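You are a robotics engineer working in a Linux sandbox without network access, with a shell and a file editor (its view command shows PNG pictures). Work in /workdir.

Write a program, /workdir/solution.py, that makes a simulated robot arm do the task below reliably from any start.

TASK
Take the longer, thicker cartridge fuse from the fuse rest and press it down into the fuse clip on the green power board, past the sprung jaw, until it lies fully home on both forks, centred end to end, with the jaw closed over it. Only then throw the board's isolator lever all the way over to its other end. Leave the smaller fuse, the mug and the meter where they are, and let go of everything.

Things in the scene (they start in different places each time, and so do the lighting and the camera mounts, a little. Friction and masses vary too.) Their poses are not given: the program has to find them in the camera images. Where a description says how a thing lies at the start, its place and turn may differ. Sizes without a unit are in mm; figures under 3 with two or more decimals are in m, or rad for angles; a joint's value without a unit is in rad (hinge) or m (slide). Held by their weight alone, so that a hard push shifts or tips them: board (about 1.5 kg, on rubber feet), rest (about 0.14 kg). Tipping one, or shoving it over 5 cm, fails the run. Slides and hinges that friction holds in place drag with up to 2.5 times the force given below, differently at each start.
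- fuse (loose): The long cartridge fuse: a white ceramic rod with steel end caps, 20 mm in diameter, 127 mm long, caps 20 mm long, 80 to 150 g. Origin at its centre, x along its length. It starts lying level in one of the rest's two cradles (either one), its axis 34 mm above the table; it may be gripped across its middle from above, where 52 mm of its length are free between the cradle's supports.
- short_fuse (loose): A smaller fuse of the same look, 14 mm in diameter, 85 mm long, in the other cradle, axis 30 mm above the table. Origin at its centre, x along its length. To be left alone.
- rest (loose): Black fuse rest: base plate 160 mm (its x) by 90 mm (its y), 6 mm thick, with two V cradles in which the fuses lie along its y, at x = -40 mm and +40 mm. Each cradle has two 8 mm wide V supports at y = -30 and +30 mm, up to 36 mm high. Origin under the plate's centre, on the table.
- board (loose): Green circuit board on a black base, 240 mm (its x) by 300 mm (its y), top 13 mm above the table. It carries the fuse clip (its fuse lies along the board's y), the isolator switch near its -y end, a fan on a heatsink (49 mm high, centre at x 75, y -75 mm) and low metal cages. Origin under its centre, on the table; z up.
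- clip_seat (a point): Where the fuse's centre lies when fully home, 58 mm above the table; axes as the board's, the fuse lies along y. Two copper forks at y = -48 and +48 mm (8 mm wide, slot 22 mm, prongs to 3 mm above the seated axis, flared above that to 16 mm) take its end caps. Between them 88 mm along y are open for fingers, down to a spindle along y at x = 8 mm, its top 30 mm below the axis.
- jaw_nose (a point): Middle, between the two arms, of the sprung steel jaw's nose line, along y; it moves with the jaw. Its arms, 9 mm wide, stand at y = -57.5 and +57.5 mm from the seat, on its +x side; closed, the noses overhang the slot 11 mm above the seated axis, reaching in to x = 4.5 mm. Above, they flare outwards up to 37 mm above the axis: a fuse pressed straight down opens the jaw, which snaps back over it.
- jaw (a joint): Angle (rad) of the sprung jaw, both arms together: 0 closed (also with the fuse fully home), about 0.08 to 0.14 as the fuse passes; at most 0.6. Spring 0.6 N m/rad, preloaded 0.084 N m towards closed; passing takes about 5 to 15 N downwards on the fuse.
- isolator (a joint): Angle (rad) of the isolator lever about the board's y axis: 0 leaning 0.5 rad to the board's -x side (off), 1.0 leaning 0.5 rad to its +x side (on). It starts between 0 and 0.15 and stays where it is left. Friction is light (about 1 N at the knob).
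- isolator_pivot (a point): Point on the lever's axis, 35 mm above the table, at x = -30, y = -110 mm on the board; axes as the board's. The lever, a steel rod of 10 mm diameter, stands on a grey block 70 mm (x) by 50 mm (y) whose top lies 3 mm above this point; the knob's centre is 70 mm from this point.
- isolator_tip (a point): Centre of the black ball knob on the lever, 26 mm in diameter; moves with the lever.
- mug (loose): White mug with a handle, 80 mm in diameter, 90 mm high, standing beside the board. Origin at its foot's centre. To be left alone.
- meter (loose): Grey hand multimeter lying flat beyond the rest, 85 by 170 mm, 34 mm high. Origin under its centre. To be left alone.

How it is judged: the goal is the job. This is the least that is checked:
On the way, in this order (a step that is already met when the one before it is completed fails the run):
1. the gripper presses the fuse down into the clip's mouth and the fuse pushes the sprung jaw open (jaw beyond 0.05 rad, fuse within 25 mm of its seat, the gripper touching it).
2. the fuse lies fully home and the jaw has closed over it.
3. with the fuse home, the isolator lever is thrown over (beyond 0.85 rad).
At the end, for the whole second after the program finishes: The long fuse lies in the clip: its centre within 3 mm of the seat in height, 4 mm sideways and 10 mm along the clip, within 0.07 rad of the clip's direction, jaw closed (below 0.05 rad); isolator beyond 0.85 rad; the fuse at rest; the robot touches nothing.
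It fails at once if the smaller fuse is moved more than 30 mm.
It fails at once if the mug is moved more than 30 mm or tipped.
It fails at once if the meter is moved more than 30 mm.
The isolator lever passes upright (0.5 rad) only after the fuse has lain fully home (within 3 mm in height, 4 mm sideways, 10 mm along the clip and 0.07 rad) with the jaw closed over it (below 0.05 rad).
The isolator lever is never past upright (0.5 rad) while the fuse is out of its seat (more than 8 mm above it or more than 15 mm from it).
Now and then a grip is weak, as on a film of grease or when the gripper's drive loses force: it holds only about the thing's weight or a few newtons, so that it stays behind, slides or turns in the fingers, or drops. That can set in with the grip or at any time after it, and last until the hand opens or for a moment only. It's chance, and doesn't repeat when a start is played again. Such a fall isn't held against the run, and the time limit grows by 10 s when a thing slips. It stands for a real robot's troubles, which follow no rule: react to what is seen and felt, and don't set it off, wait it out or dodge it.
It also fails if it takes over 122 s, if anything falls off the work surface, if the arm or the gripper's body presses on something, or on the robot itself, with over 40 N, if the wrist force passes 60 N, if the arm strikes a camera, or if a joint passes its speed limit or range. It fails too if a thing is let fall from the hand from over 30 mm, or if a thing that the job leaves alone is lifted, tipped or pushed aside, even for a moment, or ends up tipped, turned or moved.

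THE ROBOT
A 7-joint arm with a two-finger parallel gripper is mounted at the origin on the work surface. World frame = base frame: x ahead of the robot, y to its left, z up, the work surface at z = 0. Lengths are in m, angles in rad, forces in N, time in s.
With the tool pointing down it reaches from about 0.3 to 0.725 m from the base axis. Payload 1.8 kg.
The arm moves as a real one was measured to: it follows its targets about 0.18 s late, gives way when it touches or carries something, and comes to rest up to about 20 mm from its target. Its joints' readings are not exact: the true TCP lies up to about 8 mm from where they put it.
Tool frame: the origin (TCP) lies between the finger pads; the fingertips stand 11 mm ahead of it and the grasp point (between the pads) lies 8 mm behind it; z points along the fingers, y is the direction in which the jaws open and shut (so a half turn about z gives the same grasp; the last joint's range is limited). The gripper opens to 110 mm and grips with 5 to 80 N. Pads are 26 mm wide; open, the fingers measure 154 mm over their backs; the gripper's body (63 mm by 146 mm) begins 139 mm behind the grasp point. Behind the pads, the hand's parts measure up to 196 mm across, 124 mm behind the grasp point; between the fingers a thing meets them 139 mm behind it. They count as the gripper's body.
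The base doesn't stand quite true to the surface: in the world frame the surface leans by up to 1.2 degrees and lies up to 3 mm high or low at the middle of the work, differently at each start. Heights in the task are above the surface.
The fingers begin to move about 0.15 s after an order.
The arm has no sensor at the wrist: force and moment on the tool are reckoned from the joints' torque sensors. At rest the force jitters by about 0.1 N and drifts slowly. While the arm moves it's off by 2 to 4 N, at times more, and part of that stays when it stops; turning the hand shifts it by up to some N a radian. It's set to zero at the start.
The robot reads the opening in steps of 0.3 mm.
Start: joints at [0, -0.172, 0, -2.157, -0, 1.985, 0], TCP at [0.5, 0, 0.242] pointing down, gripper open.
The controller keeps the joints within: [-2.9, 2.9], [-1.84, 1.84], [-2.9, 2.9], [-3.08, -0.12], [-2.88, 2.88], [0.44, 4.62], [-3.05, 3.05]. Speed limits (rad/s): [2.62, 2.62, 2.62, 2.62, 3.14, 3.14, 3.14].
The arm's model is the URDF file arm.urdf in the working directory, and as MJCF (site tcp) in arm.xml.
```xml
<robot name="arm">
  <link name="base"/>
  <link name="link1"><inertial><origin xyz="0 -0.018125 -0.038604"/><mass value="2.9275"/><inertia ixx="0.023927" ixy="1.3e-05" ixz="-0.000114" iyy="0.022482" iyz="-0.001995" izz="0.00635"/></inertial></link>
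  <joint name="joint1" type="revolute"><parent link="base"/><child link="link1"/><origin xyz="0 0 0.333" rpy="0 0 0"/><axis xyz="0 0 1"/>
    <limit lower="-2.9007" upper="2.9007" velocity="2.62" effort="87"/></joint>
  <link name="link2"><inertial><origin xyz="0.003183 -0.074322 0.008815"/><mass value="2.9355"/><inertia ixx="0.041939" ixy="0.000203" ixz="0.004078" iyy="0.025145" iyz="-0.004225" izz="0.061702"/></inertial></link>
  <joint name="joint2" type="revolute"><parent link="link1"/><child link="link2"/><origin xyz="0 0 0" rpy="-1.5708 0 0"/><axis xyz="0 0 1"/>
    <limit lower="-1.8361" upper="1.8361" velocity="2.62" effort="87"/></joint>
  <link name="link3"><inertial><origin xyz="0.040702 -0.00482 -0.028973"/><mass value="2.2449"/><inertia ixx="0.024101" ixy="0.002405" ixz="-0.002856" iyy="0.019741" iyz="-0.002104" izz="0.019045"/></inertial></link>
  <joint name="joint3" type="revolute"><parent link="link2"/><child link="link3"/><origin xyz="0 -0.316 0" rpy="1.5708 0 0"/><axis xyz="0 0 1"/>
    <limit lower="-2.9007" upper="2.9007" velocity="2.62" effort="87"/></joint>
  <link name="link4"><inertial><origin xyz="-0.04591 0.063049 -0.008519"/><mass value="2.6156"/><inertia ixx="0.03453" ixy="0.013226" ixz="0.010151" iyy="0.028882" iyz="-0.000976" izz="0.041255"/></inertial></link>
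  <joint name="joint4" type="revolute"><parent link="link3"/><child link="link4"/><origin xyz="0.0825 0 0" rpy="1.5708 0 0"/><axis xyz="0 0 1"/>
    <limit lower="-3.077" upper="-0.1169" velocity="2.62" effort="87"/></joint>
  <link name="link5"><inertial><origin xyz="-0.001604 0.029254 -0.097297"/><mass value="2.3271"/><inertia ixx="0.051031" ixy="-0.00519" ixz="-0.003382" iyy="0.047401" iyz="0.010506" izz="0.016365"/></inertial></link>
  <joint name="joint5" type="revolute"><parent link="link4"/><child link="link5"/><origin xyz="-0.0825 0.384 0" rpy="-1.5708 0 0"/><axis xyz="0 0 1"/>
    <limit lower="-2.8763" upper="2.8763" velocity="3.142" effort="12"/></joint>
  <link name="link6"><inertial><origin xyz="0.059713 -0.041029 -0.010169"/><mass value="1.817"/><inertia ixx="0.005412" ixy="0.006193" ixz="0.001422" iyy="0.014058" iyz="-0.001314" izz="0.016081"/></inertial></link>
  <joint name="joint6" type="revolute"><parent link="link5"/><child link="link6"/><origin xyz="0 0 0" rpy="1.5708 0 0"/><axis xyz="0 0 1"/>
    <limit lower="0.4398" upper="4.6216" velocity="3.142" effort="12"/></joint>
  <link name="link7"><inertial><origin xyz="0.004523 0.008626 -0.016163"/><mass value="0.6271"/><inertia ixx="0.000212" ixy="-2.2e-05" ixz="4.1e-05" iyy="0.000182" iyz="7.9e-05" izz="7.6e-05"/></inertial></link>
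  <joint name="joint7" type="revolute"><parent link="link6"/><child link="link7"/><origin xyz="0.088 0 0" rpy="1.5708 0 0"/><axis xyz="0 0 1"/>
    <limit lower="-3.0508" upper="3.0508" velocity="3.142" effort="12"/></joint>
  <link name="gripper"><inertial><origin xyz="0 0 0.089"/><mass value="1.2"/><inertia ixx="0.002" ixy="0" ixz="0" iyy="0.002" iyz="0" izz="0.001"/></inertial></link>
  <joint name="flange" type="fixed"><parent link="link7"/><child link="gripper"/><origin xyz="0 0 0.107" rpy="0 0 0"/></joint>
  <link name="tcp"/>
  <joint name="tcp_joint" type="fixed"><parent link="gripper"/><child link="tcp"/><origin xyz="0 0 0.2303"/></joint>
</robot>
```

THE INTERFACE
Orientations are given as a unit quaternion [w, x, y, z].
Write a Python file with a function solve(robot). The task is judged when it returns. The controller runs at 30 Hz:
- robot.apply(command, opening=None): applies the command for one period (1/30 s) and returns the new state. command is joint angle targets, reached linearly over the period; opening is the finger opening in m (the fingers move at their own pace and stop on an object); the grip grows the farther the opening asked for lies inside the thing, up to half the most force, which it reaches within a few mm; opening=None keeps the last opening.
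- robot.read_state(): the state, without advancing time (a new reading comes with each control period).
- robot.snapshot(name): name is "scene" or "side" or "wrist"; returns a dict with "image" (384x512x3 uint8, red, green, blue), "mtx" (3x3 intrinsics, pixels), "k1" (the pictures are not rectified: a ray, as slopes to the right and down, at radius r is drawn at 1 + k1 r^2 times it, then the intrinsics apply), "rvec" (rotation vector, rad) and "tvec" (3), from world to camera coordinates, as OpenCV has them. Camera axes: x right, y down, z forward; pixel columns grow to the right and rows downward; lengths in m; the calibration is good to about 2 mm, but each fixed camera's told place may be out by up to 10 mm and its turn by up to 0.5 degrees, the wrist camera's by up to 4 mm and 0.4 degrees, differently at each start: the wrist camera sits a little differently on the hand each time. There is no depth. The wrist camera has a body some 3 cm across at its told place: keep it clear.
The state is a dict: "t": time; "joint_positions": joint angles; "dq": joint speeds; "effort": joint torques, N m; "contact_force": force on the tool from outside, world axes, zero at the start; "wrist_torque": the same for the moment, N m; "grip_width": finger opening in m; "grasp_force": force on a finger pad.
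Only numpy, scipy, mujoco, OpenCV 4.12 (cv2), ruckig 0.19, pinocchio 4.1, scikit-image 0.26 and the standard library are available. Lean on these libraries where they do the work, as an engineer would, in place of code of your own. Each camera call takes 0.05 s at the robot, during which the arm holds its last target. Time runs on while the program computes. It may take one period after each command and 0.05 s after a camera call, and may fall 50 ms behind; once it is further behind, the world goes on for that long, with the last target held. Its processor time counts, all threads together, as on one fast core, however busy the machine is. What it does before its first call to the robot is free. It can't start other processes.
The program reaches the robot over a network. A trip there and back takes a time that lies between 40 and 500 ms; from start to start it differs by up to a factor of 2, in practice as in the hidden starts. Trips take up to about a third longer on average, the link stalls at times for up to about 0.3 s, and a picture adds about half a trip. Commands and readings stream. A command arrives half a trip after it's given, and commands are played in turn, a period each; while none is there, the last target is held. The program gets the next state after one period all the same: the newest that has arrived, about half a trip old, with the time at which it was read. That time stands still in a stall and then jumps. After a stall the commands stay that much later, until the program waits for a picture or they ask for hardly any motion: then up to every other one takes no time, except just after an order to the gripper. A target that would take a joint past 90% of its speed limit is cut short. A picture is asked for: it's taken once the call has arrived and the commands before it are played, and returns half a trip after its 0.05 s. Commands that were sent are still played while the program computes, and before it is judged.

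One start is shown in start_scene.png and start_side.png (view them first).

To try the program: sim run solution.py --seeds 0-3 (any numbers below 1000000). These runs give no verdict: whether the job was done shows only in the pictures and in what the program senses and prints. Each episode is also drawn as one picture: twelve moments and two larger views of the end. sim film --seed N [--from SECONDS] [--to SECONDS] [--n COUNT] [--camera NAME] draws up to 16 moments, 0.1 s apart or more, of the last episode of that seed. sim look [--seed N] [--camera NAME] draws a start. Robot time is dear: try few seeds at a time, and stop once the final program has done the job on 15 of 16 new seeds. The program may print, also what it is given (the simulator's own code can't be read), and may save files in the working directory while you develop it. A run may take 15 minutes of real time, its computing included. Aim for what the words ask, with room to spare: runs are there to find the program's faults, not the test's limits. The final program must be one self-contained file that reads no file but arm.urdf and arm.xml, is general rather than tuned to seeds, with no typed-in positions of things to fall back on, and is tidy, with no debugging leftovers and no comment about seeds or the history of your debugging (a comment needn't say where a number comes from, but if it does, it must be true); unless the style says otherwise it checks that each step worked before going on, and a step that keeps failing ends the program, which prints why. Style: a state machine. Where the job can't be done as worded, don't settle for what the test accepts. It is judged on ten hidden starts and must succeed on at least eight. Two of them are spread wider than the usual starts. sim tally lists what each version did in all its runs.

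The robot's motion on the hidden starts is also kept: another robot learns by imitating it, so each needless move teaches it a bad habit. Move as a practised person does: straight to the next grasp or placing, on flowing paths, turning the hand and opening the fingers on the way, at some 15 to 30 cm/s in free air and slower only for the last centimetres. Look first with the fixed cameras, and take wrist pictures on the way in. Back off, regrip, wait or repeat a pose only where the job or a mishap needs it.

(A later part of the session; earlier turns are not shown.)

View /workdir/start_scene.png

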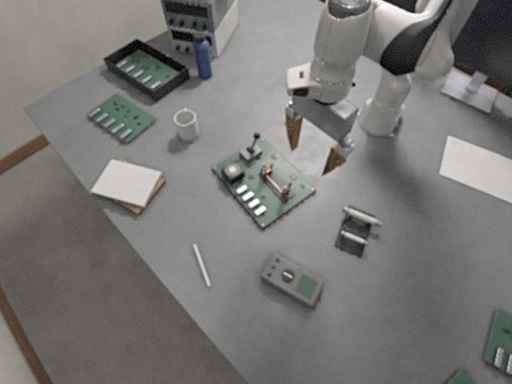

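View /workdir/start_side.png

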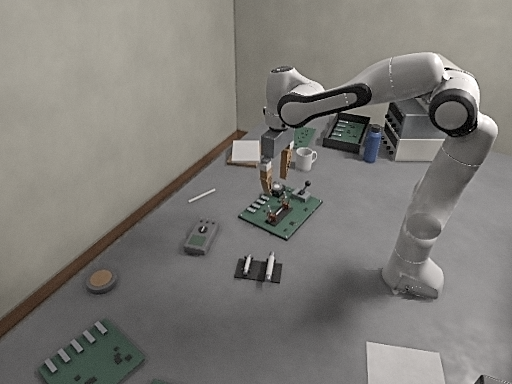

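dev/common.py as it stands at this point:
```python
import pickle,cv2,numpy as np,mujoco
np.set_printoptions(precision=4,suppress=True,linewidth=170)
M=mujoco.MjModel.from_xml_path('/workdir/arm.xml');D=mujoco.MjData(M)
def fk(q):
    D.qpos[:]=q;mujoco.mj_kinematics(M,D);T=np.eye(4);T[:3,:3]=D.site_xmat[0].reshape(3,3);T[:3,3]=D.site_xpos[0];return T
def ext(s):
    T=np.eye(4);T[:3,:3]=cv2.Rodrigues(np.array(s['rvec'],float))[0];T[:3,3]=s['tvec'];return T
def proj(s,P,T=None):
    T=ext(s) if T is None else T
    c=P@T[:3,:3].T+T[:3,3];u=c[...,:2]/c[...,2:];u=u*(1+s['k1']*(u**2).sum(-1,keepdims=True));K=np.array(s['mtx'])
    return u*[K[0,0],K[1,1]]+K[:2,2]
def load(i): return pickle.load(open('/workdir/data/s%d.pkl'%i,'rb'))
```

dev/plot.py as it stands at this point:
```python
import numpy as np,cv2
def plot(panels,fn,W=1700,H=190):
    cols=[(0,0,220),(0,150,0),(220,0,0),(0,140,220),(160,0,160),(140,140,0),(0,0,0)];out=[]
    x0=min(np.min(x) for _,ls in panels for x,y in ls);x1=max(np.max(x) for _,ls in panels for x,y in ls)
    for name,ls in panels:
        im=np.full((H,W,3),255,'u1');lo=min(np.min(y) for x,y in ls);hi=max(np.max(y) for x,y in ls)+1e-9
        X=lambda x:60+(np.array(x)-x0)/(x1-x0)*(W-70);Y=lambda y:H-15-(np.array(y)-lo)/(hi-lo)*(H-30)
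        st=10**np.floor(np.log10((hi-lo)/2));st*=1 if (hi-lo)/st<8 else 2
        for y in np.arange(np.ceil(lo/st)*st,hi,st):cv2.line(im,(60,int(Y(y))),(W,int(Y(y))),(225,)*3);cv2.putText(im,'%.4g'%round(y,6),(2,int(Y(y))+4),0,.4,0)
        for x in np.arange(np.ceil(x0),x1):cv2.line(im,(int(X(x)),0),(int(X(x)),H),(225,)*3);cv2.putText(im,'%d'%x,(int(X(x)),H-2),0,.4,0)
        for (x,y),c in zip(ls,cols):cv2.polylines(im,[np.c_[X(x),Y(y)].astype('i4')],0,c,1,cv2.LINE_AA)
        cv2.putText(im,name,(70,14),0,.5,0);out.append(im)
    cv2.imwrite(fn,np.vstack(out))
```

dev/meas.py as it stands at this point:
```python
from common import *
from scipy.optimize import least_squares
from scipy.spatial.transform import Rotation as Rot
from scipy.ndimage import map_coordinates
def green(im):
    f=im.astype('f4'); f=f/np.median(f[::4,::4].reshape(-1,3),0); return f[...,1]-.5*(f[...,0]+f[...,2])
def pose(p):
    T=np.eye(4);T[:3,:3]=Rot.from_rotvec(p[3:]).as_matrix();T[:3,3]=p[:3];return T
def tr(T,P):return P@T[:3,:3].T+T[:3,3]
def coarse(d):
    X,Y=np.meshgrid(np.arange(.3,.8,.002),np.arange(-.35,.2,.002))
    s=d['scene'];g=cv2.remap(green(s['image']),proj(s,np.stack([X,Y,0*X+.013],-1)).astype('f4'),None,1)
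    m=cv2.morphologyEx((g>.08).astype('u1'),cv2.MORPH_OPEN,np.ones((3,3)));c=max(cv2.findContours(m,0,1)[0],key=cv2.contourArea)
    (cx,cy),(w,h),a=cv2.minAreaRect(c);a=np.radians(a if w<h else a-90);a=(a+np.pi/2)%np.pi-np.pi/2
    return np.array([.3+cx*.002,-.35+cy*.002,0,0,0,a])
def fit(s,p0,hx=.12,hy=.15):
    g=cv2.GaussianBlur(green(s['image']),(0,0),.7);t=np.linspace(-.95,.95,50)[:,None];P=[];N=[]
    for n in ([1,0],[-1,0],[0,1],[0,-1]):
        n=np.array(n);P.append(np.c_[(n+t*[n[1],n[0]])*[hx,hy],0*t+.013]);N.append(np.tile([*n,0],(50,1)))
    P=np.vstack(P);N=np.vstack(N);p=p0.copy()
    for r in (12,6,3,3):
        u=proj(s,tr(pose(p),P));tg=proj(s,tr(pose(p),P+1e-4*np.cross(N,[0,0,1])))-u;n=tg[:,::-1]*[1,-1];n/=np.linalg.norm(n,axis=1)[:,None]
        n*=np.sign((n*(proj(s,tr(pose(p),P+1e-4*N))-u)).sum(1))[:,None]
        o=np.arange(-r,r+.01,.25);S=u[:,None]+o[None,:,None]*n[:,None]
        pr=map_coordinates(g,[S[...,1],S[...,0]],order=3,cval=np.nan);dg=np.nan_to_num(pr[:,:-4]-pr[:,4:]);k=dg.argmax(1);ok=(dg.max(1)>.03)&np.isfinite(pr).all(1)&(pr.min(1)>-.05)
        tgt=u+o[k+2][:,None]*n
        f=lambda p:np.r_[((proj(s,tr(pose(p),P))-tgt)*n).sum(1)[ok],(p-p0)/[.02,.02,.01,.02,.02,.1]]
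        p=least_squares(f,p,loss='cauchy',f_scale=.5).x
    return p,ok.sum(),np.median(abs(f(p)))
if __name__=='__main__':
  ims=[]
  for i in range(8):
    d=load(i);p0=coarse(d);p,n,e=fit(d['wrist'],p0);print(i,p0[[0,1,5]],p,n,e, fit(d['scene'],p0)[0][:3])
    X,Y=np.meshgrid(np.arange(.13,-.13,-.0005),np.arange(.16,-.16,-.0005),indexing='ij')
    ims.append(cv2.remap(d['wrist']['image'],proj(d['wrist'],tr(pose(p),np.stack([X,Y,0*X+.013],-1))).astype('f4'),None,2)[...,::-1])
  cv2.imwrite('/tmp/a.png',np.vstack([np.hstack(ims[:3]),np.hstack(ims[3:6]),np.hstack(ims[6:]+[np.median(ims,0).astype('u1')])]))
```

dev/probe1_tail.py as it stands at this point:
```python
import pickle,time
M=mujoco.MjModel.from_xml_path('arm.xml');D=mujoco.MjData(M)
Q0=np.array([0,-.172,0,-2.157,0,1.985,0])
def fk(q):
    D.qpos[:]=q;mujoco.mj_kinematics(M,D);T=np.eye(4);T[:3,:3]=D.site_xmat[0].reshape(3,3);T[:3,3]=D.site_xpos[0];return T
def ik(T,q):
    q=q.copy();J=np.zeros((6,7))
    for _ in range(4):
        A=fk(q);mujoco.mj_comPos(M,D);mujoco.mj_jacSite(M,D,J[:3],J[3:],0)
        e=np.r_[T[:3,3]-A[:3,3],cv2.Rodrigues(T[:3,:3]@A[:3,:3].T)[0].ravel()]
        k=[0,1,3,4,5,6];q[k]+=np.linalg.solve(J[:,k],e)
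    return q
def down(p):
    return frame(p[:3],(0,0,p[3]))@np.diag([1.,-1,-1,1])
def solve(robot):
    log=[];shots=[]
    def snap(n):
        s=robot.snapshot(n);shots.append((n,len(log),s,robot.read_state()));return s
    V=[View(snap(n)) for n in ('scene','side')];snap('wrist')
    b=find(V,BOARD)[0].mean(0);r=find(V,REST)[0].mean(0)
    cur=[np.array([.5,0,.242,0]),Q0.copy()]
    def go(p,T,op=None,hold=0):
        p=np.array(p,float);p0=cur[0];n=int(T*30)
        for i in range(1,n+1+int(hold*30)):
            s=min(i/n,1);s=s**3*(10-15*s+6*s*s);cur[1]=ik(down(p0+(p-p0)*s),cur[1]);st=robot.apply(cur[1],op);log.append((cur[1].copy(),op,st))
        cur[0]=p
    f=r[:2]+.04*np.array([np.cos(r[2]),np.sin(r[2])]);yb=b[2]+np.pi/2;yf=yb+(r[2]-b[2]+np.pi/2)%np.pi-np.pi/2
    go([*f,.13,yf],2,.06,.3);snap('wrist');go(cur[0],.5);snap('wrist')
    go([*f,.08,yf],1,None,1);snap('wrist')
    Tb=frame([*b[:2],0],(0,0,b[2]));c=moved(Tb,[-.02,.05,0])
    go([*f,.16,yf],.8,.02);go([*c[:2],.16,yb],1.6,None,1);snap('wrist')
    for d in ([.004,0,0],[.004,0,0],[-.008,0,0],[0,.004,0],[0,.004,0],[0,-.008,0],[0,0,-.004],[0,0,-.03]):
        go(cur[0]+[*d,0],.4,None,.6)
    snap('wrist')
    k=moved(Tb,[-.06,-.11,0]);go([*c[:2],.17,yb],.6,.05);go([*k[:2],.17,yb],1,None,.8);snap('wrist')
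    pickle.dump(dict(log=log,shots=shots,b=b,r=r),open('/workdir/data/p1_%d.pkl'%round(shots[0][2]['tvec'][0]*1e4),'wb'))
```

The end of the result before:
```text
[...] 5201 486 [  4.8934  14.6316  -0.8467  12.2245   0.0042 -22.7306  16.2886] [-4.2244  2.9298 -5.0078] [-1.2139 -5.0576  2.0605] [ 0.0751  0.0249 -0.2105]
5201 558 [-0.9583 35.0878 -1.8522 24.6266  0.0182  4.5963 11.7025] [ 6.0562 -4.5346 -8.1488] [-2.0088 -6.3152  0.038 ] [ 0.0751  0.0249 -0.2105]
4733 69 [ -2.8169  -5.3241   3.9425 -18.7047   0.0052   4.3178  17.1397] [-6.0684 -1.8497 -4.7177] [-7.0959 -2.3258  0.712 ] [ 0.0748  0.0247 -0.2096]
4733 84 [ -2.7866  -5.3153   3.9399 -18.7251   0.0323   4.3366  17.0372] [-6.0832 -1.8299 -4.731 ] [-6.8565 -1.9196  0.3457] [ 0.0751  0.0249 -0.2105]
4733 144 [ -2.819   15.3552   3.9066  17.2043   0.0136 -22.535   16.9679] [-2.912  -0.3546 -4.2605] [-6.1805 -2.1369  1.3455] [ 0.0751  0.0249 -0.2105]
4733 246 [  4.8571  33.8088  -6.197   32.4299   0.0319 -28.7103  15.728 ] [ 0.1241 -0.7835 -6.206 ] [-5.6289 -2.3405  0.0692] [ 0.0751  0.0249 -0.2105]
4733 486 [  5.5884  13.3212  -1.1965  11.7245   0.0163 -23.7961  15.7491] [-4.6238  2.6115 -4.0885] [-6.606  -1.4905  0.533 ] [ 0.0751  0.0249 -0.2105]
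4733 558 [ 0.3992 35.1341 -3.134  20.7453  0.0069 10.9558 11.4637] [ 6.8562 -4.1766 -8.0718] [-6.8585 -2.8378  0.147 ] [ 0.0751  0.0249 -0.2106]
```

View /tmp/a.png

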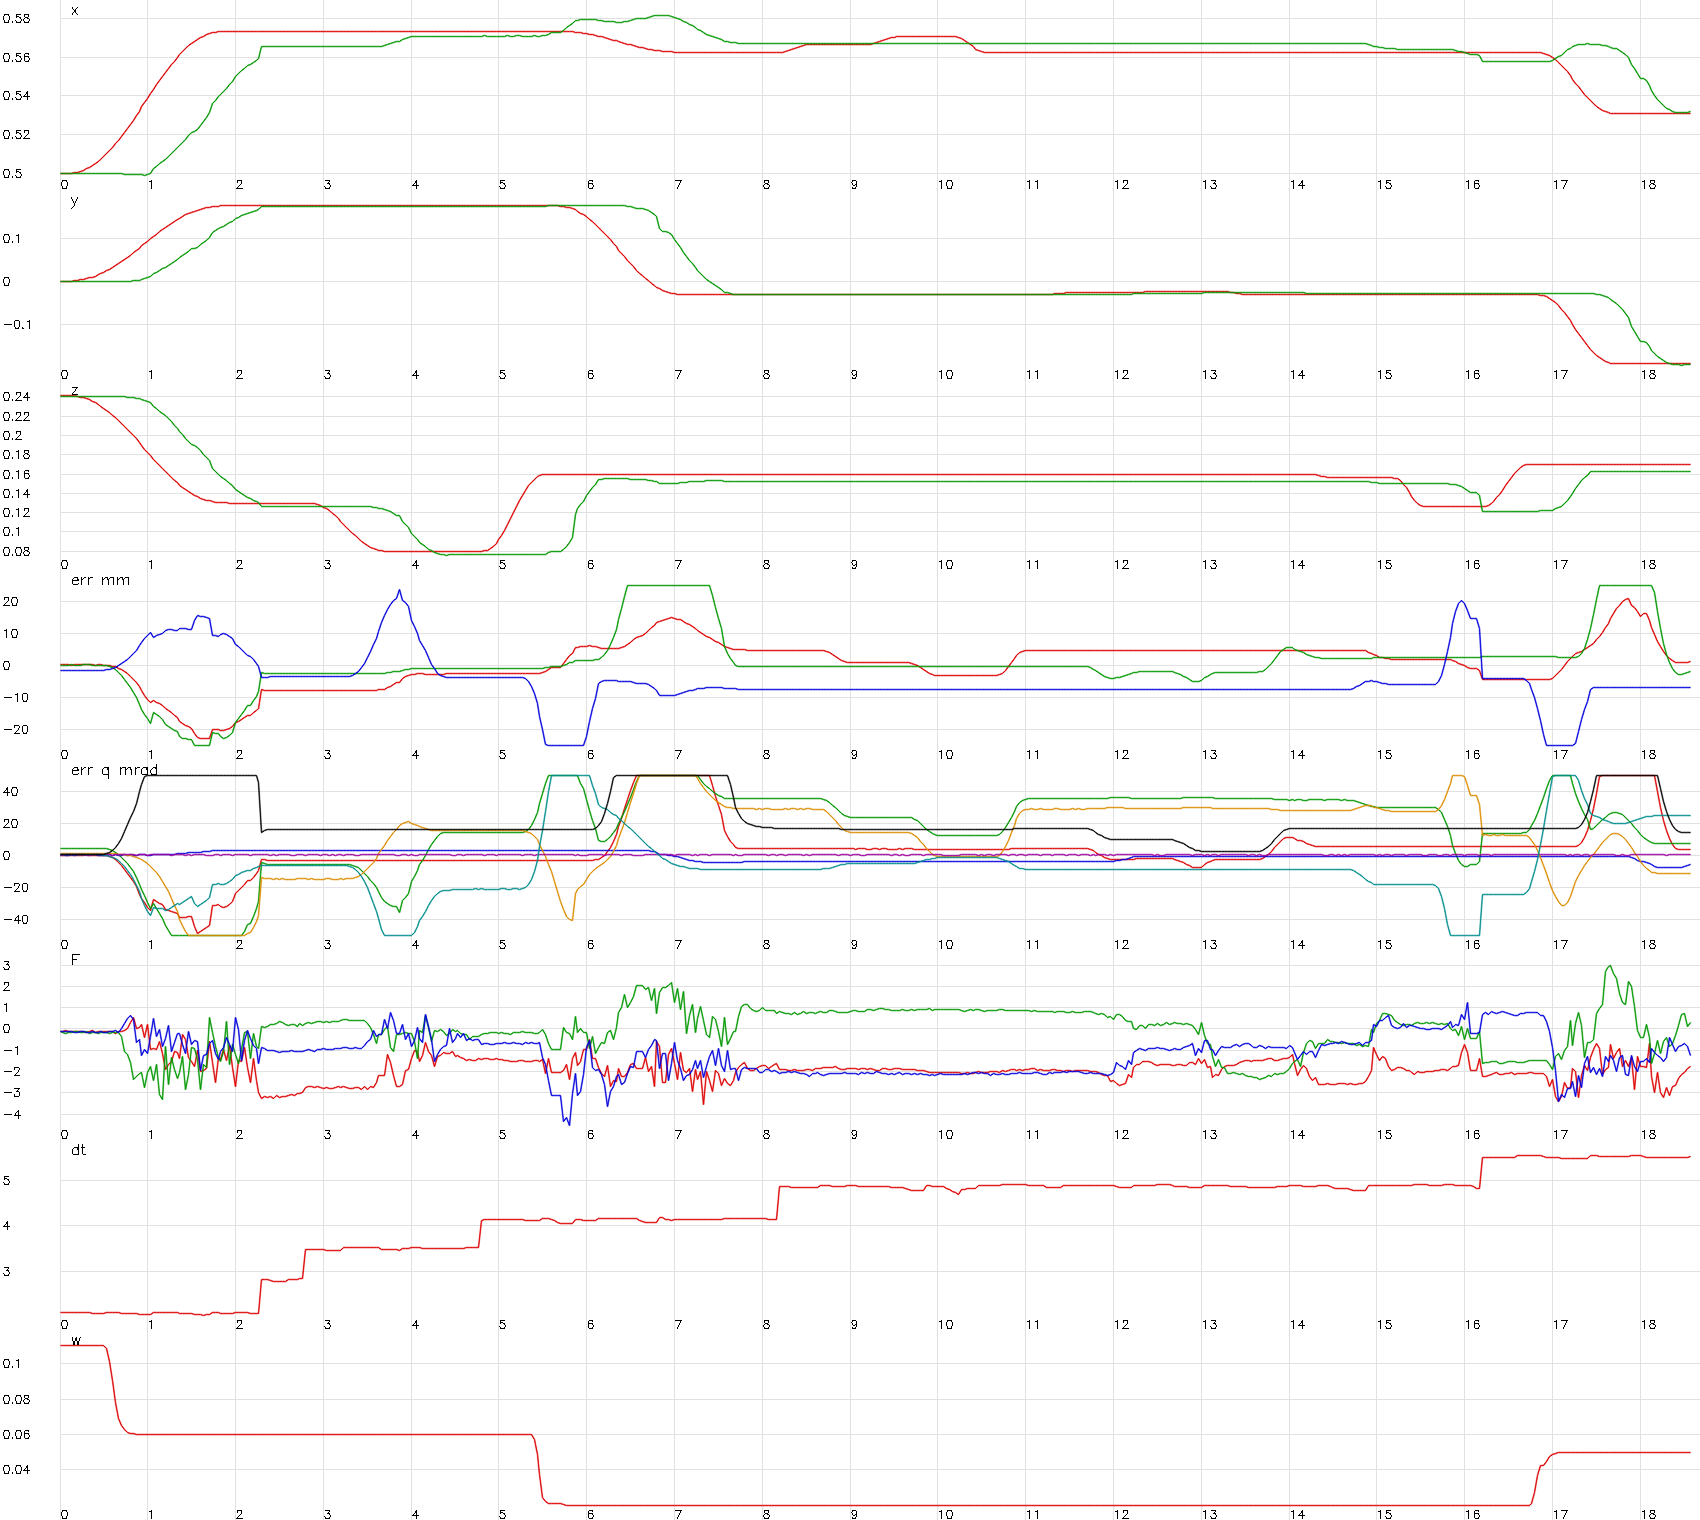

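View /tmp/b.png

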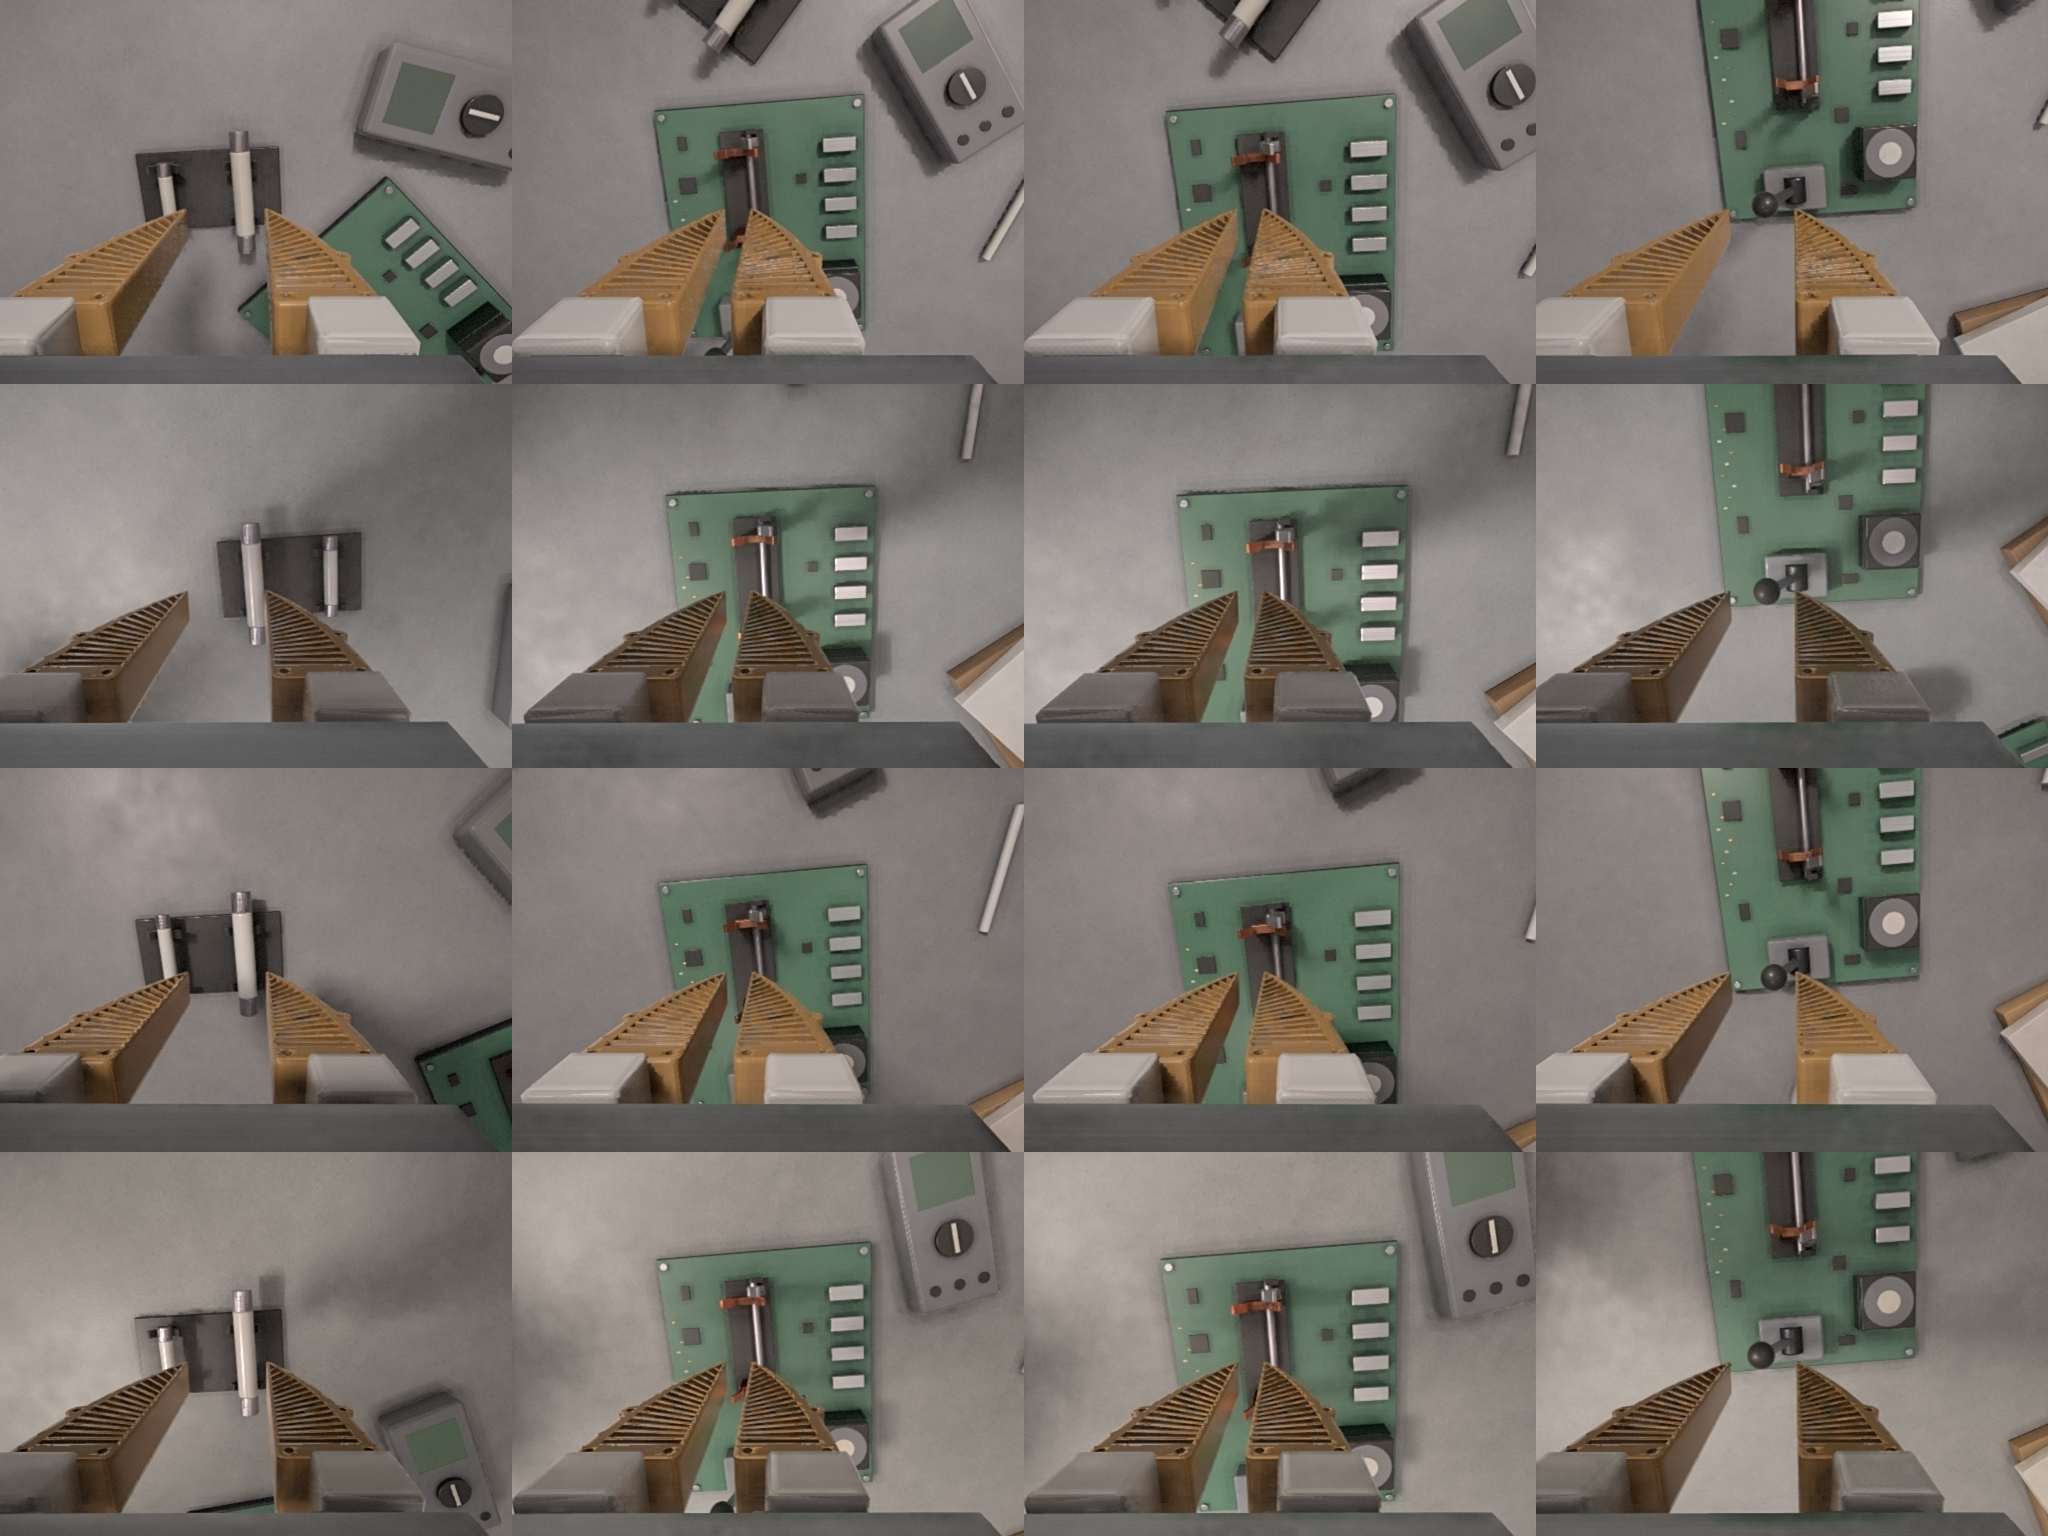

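```bash
cd /workdir/dev; cat > ident.py <<'E'
from common import *
from plot import plot
def jac(q):
    fk(q);mujoco.mj_comPos(M,D);J=np.zeros((6,7));mujoco.mj_jacSite(M,D,J[:3],J[3:],0);return J
def jacf(q,off):
    T=fk(q);mujoco.mj_comPos(M,D);J=np.zeros((6,7));mujoco.mj_jac(M,D,J[:3],J[3:],T[:3,3]+off*T[:3,2],8);return J
def grav(q):
    D.qpos[:]=q;D.qvel[:]=0;mujoco.mj_forward(M,D);return D.qfrc_bias.copy()
if __name__=='__main__':
 for f in (4978,4458,5201,4733):
  d=pickle.load(open('../data/p1_%d.pkl'%f,'rb'));L=d['log']
  q=np.array([l[2]['joint_positions'] for l in L])
  for s in d['shots'][2:]:
    k=s[1]
    if k in(84,):continue
    qq=s[3]['joint_positions'];qc=L[k-1][0] if k else np.array([0,-.172,0,-2.157,0,1.985,0]);J=jacf(qq,-.2303)
    K=np.diag([40,30,50,25,35,25,10])+J.T@np.diag([750]*3+[15]*3)@J
    print(f,k,'tau',K@(qc-qq),'eff',s[3]['effort']-grav(qq))
E
python ident.py
```

```text
4978 0 tau [ 0.0061 -0.9294  0.0067  0.5406  0.0014  0.0881 -0.0001] eff [-0.0937 -1.1322 -0.1212  0.2159  0.0136  0.0247 -0.0491]
4978 69 tau [ 0.578  -1.64    0.2995  2.8335 -0.1405  1.0386 -0.415 ] eff [-0.2575 -1.9816 -0.5217  3.0237 -0.1763  1.3376 -0.3711]
4978 144 tau [ 0.5773 -2.427   0.2912  0.7199 -0.1668  0.9252 -0.4132] eff [ 0.3481 -2.5153  0.0739  0.8614 -0.1697  1.1368 -0.4278]
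4978 246 tau [ 0.1116 -4.9477  0.491   0.6291 -0.128   0.3033 -0.4164] eff [-0.5871 -4.8569 -0.165   1.4198 -0.0673  0.8283 -0.3689]
4978 486 tau [-1.0333 -2.6555 -0.7708  1.2751 -0.1675  1.1915 -0.3503] eff [ 0.1005 -1.9063  0.3834  0.9274  0.0273  1.3616 -0.3083]
4978 558 tau [ 0.4998 -3.1533  0.8923  2.5896 -0.0982 -0.2427 -0.3847] eff [ 0.2718 -2.7538  0.6919  2.5839  0.0631  0.0203 -0.3078]
4458 0 tau [ 0.0065 -0.9555  0.0066  0.559   0.0008  0.0903 -0.0004] eff [ 0.0087 -0.1864  0.0311  0.3546  0.0089  0.0915 -0.0479]
4458 69 tau [ 0.3026 -1.2509 -0.1571  0.9314 -0.1607  1.0302 -0.4221] eff [ 1.9602  0.2236  1.4179 -1.6939  0.6569 -0.3474 -0.1781]
4458 144 tau [ 0.2969 -1.6716 -0.1597  0.6069 -0.1822  0.9924 -0.4133] eff [ 1.8463  0.7422  1.3872 -2.4071  0.5187 -0.332  -0.198 ]
4458 246 tau [ 0.2144 -2.9682  0.7181  3.406  -0.0766 -0.2668 -0.3166] eff [-0.1597 -0.6665  0.3079 -0.07    0.0005 -1.988  -0.088 ]
4458 486 tau [-0.9666 -3.2209 -0.7163  1.5361 -0.1294  1.1838 -0.2518] eff [-0.6578  0.445  -0.435  -2.4964  0.1303 -0.5586 -0.049 ]
4458 558 tau [ 0.826  -5.3879  1.0012  0.7739 -0.0717 -0.2754 -0.38  ] eff [-0.905  -3.1205 -0.7899 -1.3754 -0.3825 -1.362  -0.1366]
5201 0 tau [-0.0015 -0.9435 -0.0017  0.5502  0.0002  0.0895  0.0001] eff [-0.3941 -0.5867 -0.4935  0.3962  0.1228  0.1193  0.0107]
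5201 69 tau [ 0.1955 -1.1714 -0.329   1.06   -0.1618  0.9559 -0.4184] eff [ 0.6297 -1.1109  0.0119  1.5049  1.1127  1.9349  0.3941]
5201 144 tau [ 0.1879 -1.5217 -0.3317  0.4672 -0.1801  0.8887 -0.4142] eff [-0.0282 -2.0172 -0.5552  1.9022  0.5473  2.1529  0.1666]
5201 246 tau [ 0.1943 -2.6832  0.7176  3.3829 -0.1231 -0.2716 -0.4171] eff [ 1.6196 -2.1024  2.3565  3.6973  1.4922  0.5403  0.0984]
5201 486 tau [-1.0493 -3.0515 -0.7876  1.5108 -0.167   1.1753 -0.3464] eff [ 0.8693 -1.2647  1.4887  0.6287  2.004   1.5011  0.4779]
5201 558 tau [ 0.9262 -5.0735  0.9689  0.7086 -0.0648 -0.1788 -0.3347] eff [ 2.7066 -2.8101  2.9459 -0.2887  2.4609 -0.4277  0.6609]
4733 0 tau [-0.002  -0.9536 -0.0017  0.5591 -0.0008  0.0912  0.0001] eff [-0.1386 -0.0665 -0.1835  0.3522  0.0278  0.1153 -0.0616]
4733 69 tau [ 0.0934 -2.1746 -0.2153  2.9914 -0.1644  0.6783 -0.415 ] eff [ 0.4093 -1.3559  0.1482  4.5539 -0.8736  2.2394 -1.7121]
4733 144 tau [ 0.111  -2.8302 -0.2063  0.9019 -0.1786  0.9941 -0.4134] eff [ 0.4554 -1.8836  0.2365  2.6903 -0.7579  2.51   -1.5647]
4733 246 tau [ 0.3473 -4.3787  0.8487  0.4373 -0.1122  1.0026 -0.4135] eff [ 2.5591 -3.1231  3.0847  2.3999 -0.2053  2.5327 -1.4715]
4733 486 tau [-1.0224 -2.4842 -0.7333  1.2139 -0.1571  1.1557 -0.328 ] eff [ 1.3206 -1.8157  1.6317  3.3947 -0.4436  2.7006 -1.4004]
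4733 558 tau [ 0.7678 -4.757   0.9415  0.6551 -0.0788 -0.3727 -0.3277] eff [ 4.5235 -3.0393  4.6839  2.369   0.0675  1.0751 -1.601 ]
```

```bash
cd /workdir/dev; cat > ident2.py <<'E'
from ident import *
from scipy.optimize import least_squares
import glob,sys
segs=[]
for f in sorted(glob.glob('../data/p1_*.pkl')):
    d=pickle.load(open(f,'rb'));L=d['log'];cuts=sorted(set(s[1] for s in d['shots']))
    for a,b in zip(cuts,cuts[1:]):
        if b-a<30:continue
        qc=np.array([L[a-1][0] if a else L[0][0]]+[l[0] for l in L[a:b]]);t=np.array([l[2]['t'] for l in L[a:b]]);tc=np.arange(len(qc))/30+np.median(t[:10]-np.arange(10)/30)
        _,u=np.unique(t,return_index=True);t=t[u];q=np.array([L[a+i][2]['joint_positions'] for i in u]);dq=np.array([L[a+i][2]['dq'] for i in u])
        acc=np.gradient(dq,t,axis=0);J=np.array([jac(x) for x in q]);Z=np.array([fk(x)[:3,2] for x in q]);G=np.array([grav(x) for x in q]);Ma=[]
        for x,aa in zip(q,acc):
            grav(x);r=np.zeros(7);mujoco.mj_mulM(M,D,r,aa);Ma.append(r)
        segs.append((tc,qc,t,q,dq,J,Z,G,np.array(Ma)))
names=dict(off=[-.2303],kx=[750,15],kd=[4,6,5,5,3,2,1],kxd=[37,2],fc=[.7,1.2,.7,1.2,.4,.6,.4],b=[0]*7,m=[.3],kq=[40,30,50,25,35,25,10],dl=[.45]*len(segs))
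x0=np.concatenate([np.array(v,float) for v in names.values()])
def un(x):
    o={};i=0
    for k,v in names.items():o[k]=x[i:i+len(v)];i+=len(v)
    return o
def res(x,full=False):
    p=un(x);R=[];Fu=[]
    for (tc,qc,t,q,dq,J,Z,G,Ma),dl in zip(segs,p['dl']):
        e=np.array([np.interp(t-dl,tc,qc[:,j]) for j in range(7)]).T-q
        Jf=J.copy();Jf[:,:3]+=np.cross(J[:,3:],Z[:,:,None]*p['off'][0],axis=1)
        w=np.einsum('nij,nj->ni',Jf,e)*np.repeat(p['kx'],3)-np.einsum('nij,nj->ni',Jf,dq)*np.repeat(p['kxd'],3)
        tau=np.einsum('nij,ni->nj',Jf,w)+p['kq']*e-p['kd']*dq-Ma-p['b']-p['m'][0]*9.81*Jf[:,2]
        r=tau-p['fc']*np.sign(dq);R.append((r/(1+3*np.linalg.norm(dq,axis=1)[:,None]))[abs(dq)>.015]);Fu.append((tau,dq))
    if full:return Fu
    return np.r_[np.concatenate(R),(p['kq']/names['kq']-1)*20,(p['kd']/names['kd']-1)*.5,p['b']*.3,p['fc'][[2,4]]-[.7,.4]]
s=least_squares(res,x0,loss='cauchy',f_scale=.1,x_scale=abs(x0)+.1,max_nfev=60)
for k,v in un(s.x).items():print(k,v)
print(np.median(abs(s.fun)))
Fu=res(s.x,True);tau=np.vstack([f[0] for f in Fu]);dq=np.vstack([f[1] for f in Fu]);n=np.arange(len(tau))/30;k=n<36
plot([('j%d'%(j+1),[(n[k],np.clip(tau[k,j],-3,3)),(n[k],np.clip(dq[k,j]*10,-2,2))]) for j in range(7)],'/tmp/a.png')
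E
time python ident2.py
```

View /tmp/a.png

```text
off [-0.2213]
kx [343.74    12.5413]
kd [5.5613 6.9405 4.9339 4.4944 3.     1.4787 0.7151]
kxd [34.3933  1.6603]
fc [0.7248 1.1129 0.6259 0.81   0.4    0.5478 0.2924]
b [-0.0828 -0.1022 -0.0219 -0.514  -0.     -0.1231  0.    ]
m [0.2995]
kq [39.987  29.9972 50.0077 17.8251 35.     16.9184  5.8607]
dl [0.7273 0.6978 0.6951 0.6454 0.6065 0.6332 0.6045 0.6509 0.6394 0.7236 0.4327 0.5399 0.5492 0.5    0.5391 0.4868 0.4508 0.4601 0.4409 0.4365]
0.04208735875161906

real	0m37.945s
user	0m55.018s
sys	0m0.519s
```

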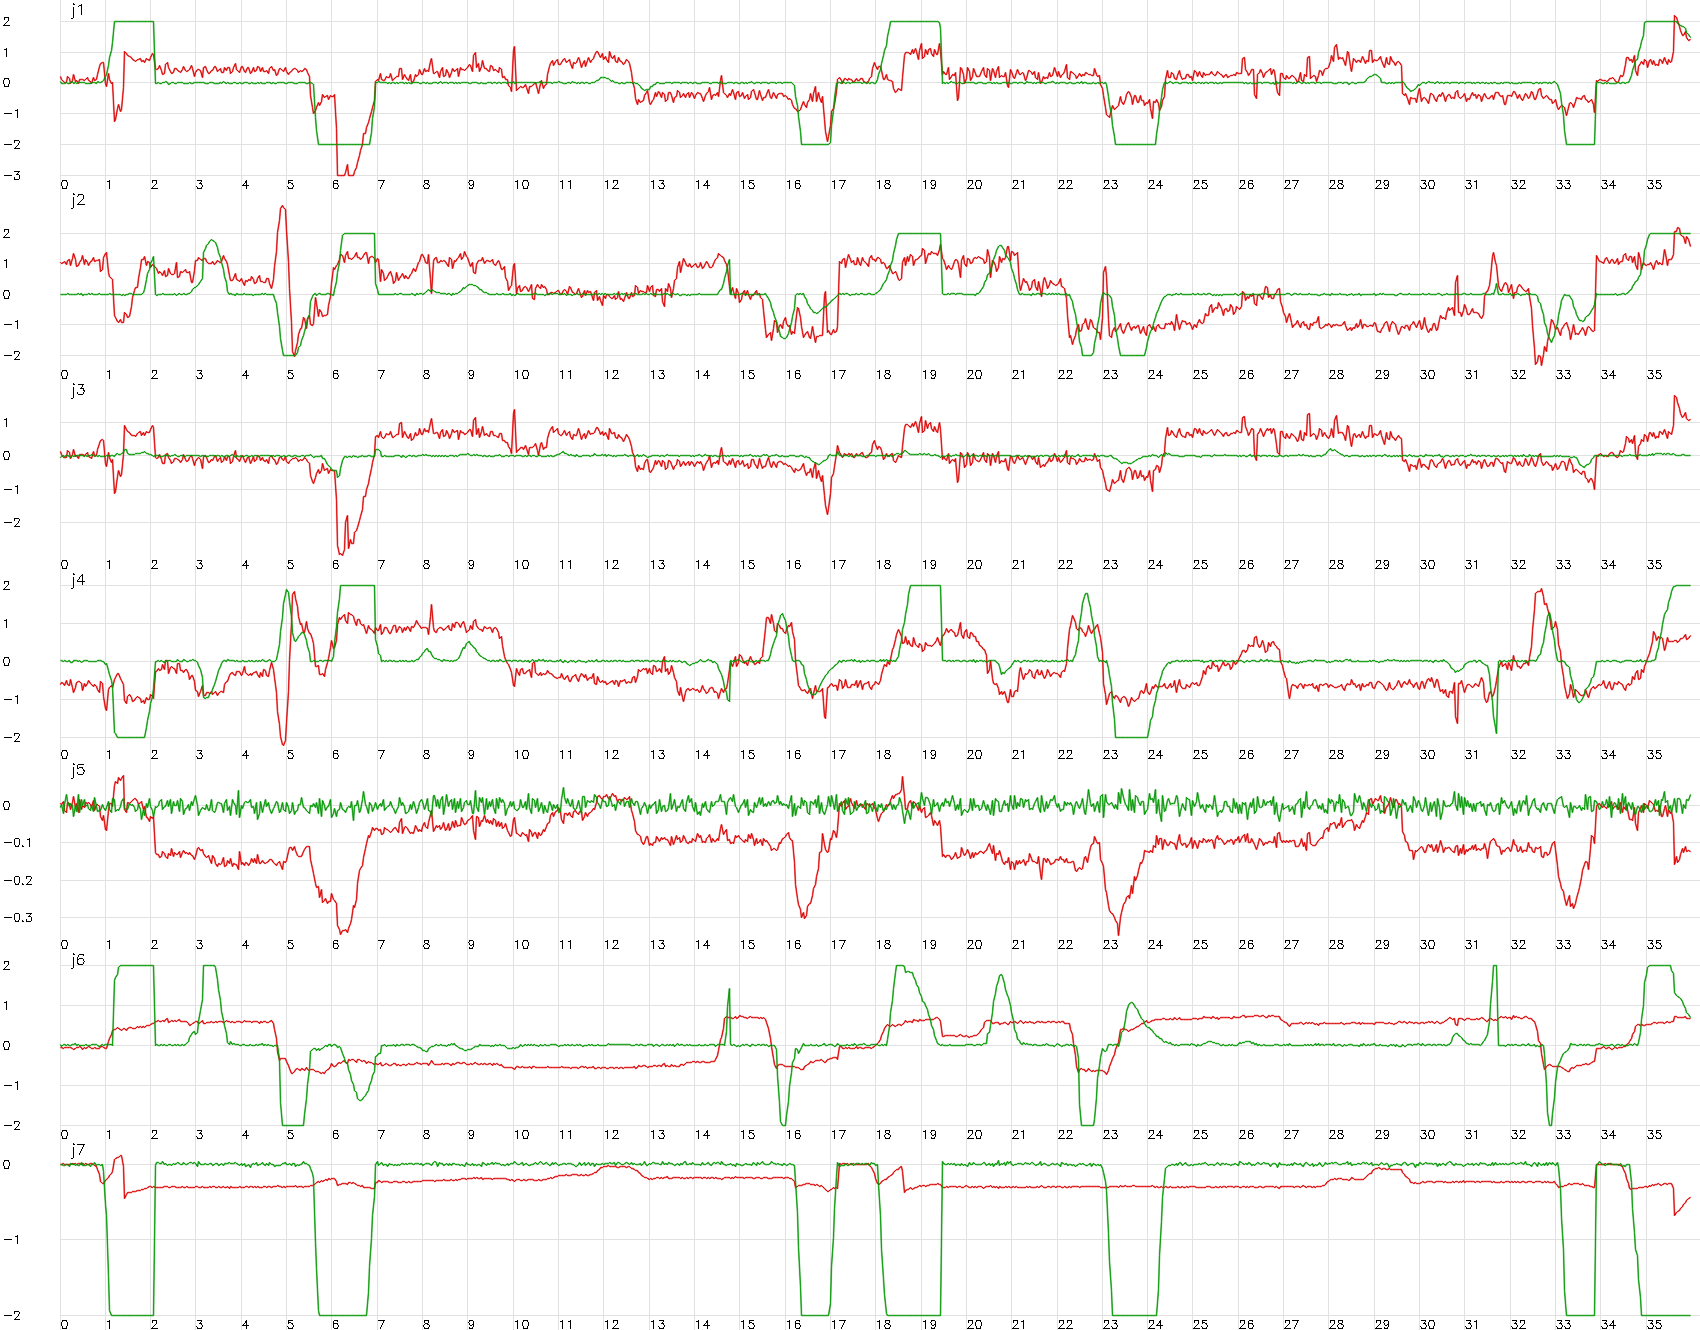

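```bash
cd /workdir/dev; python - <<'E'
s=open('probe1_tail.py').read()
a=s.index("    f=r[:2]");b=s.index("    pickle.dump")
s=s[:a]+'''    def wiggle(T):
        q0=cur[1].copy();per=np.array([5.3,4.1,3.7,6.1,4.7,3.3,5.7])
        for i in range(int(T*30)):
            t=i/30;w=np.clip(min(t,T-t),0,1);w=w*w*(3-2*w);q=q0+w*np.array([.04,.06,.04,.06,.07,.08,.07])*np.sin(2*np.pi*t/per);log.append((q,None,robot.apply(q)))
    Tb=frame([*b[:2],0],(0,0,b[2]));yb=b[2]+np.pi/2
    go([.38,.25,.17,1.6],2,.06,.3);snap('wrist');wiggle(13);snap('wrist')
    for p,z,y in (((-.02,.05),.15,yb),((-.02,-.03),.24,yb),((-.1,.02),.2,b[2]),((.02,.1),.2,b[2]-np.pi/2)):
        go([*moved(Tb,[*p,0])[:2],z,y],2,.11,.3);snap('wrist')
    go([.66,.0,.22,1.3],2.5,.06,.3);snap('wrist');wiggle(13);snap('wrist')
'''+s[b:].replace('p1_','p2_')
open('probe2.py','w').write(open('coarse.py').read()+s)
E
cd ..; sim run dev/probe2.py --seeds 2-2; cd dev
sed -i "s#p1_\*#p[12]_*#; s#kx=\[750,15\]#kx=[400,15]#; s#(p\['kq'\]/names\['kq'\]-1)\*20#(p['kq']/names['kq']-1)*200#; s#,p\['fc'\]\[\[2,4\]\]-\[.7,.4\]##; s#loss='cauchy'#loss='soft_l1'#; s#k=n<36#k=n>n[-1]-42#; s#(1+3\*np#(1+8*np#" ident2.py; python ident2.py
```

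View /tmp/a.png

```text
seed 2: ran (49.67 s, 0.38 s of it while the program computed)
  peaks (forces smoothed over 0.04 s; joint_speed as a share of its limit): {'wrist_N': 1.14, 'joint_speed': 0.69}
seed 2 drawn, picture: /workdir/pics/film_13_2.png
1 run
off [-0.2121]
kx [277.3183   9.6816]
kd [7.5163 7.5367 6.8367 6.0424 4.0331 2.6309 1.3356]
kxd [27.7118  1.6475]
fc [0.6141 0.9583 0.624  0.8659 0.6519 0.7679 0.3607]
b [-0.0312 -0.0868 -0.0327 -0.4441 -0.0417 -0.1257  0.0271]
m [0.2481]
kq [39.9976 30.0009 49.9962 24.9985 34.9985 24.9986  9.9998]
dl [0.6971 0.6792 0.6802 0.6292 0.5921 0.6063 0.5889 0.6385 0.6323 0.7172 0.414  0.5228 0.4754 0.5641 0.5183 0.4667 0.4301 0.4425 0.4263 0.4212 0.4648 0.5228 0.574  0.4823
 0.5253 0.5122 0.4424 0.5917]
0.03173256401239058
```

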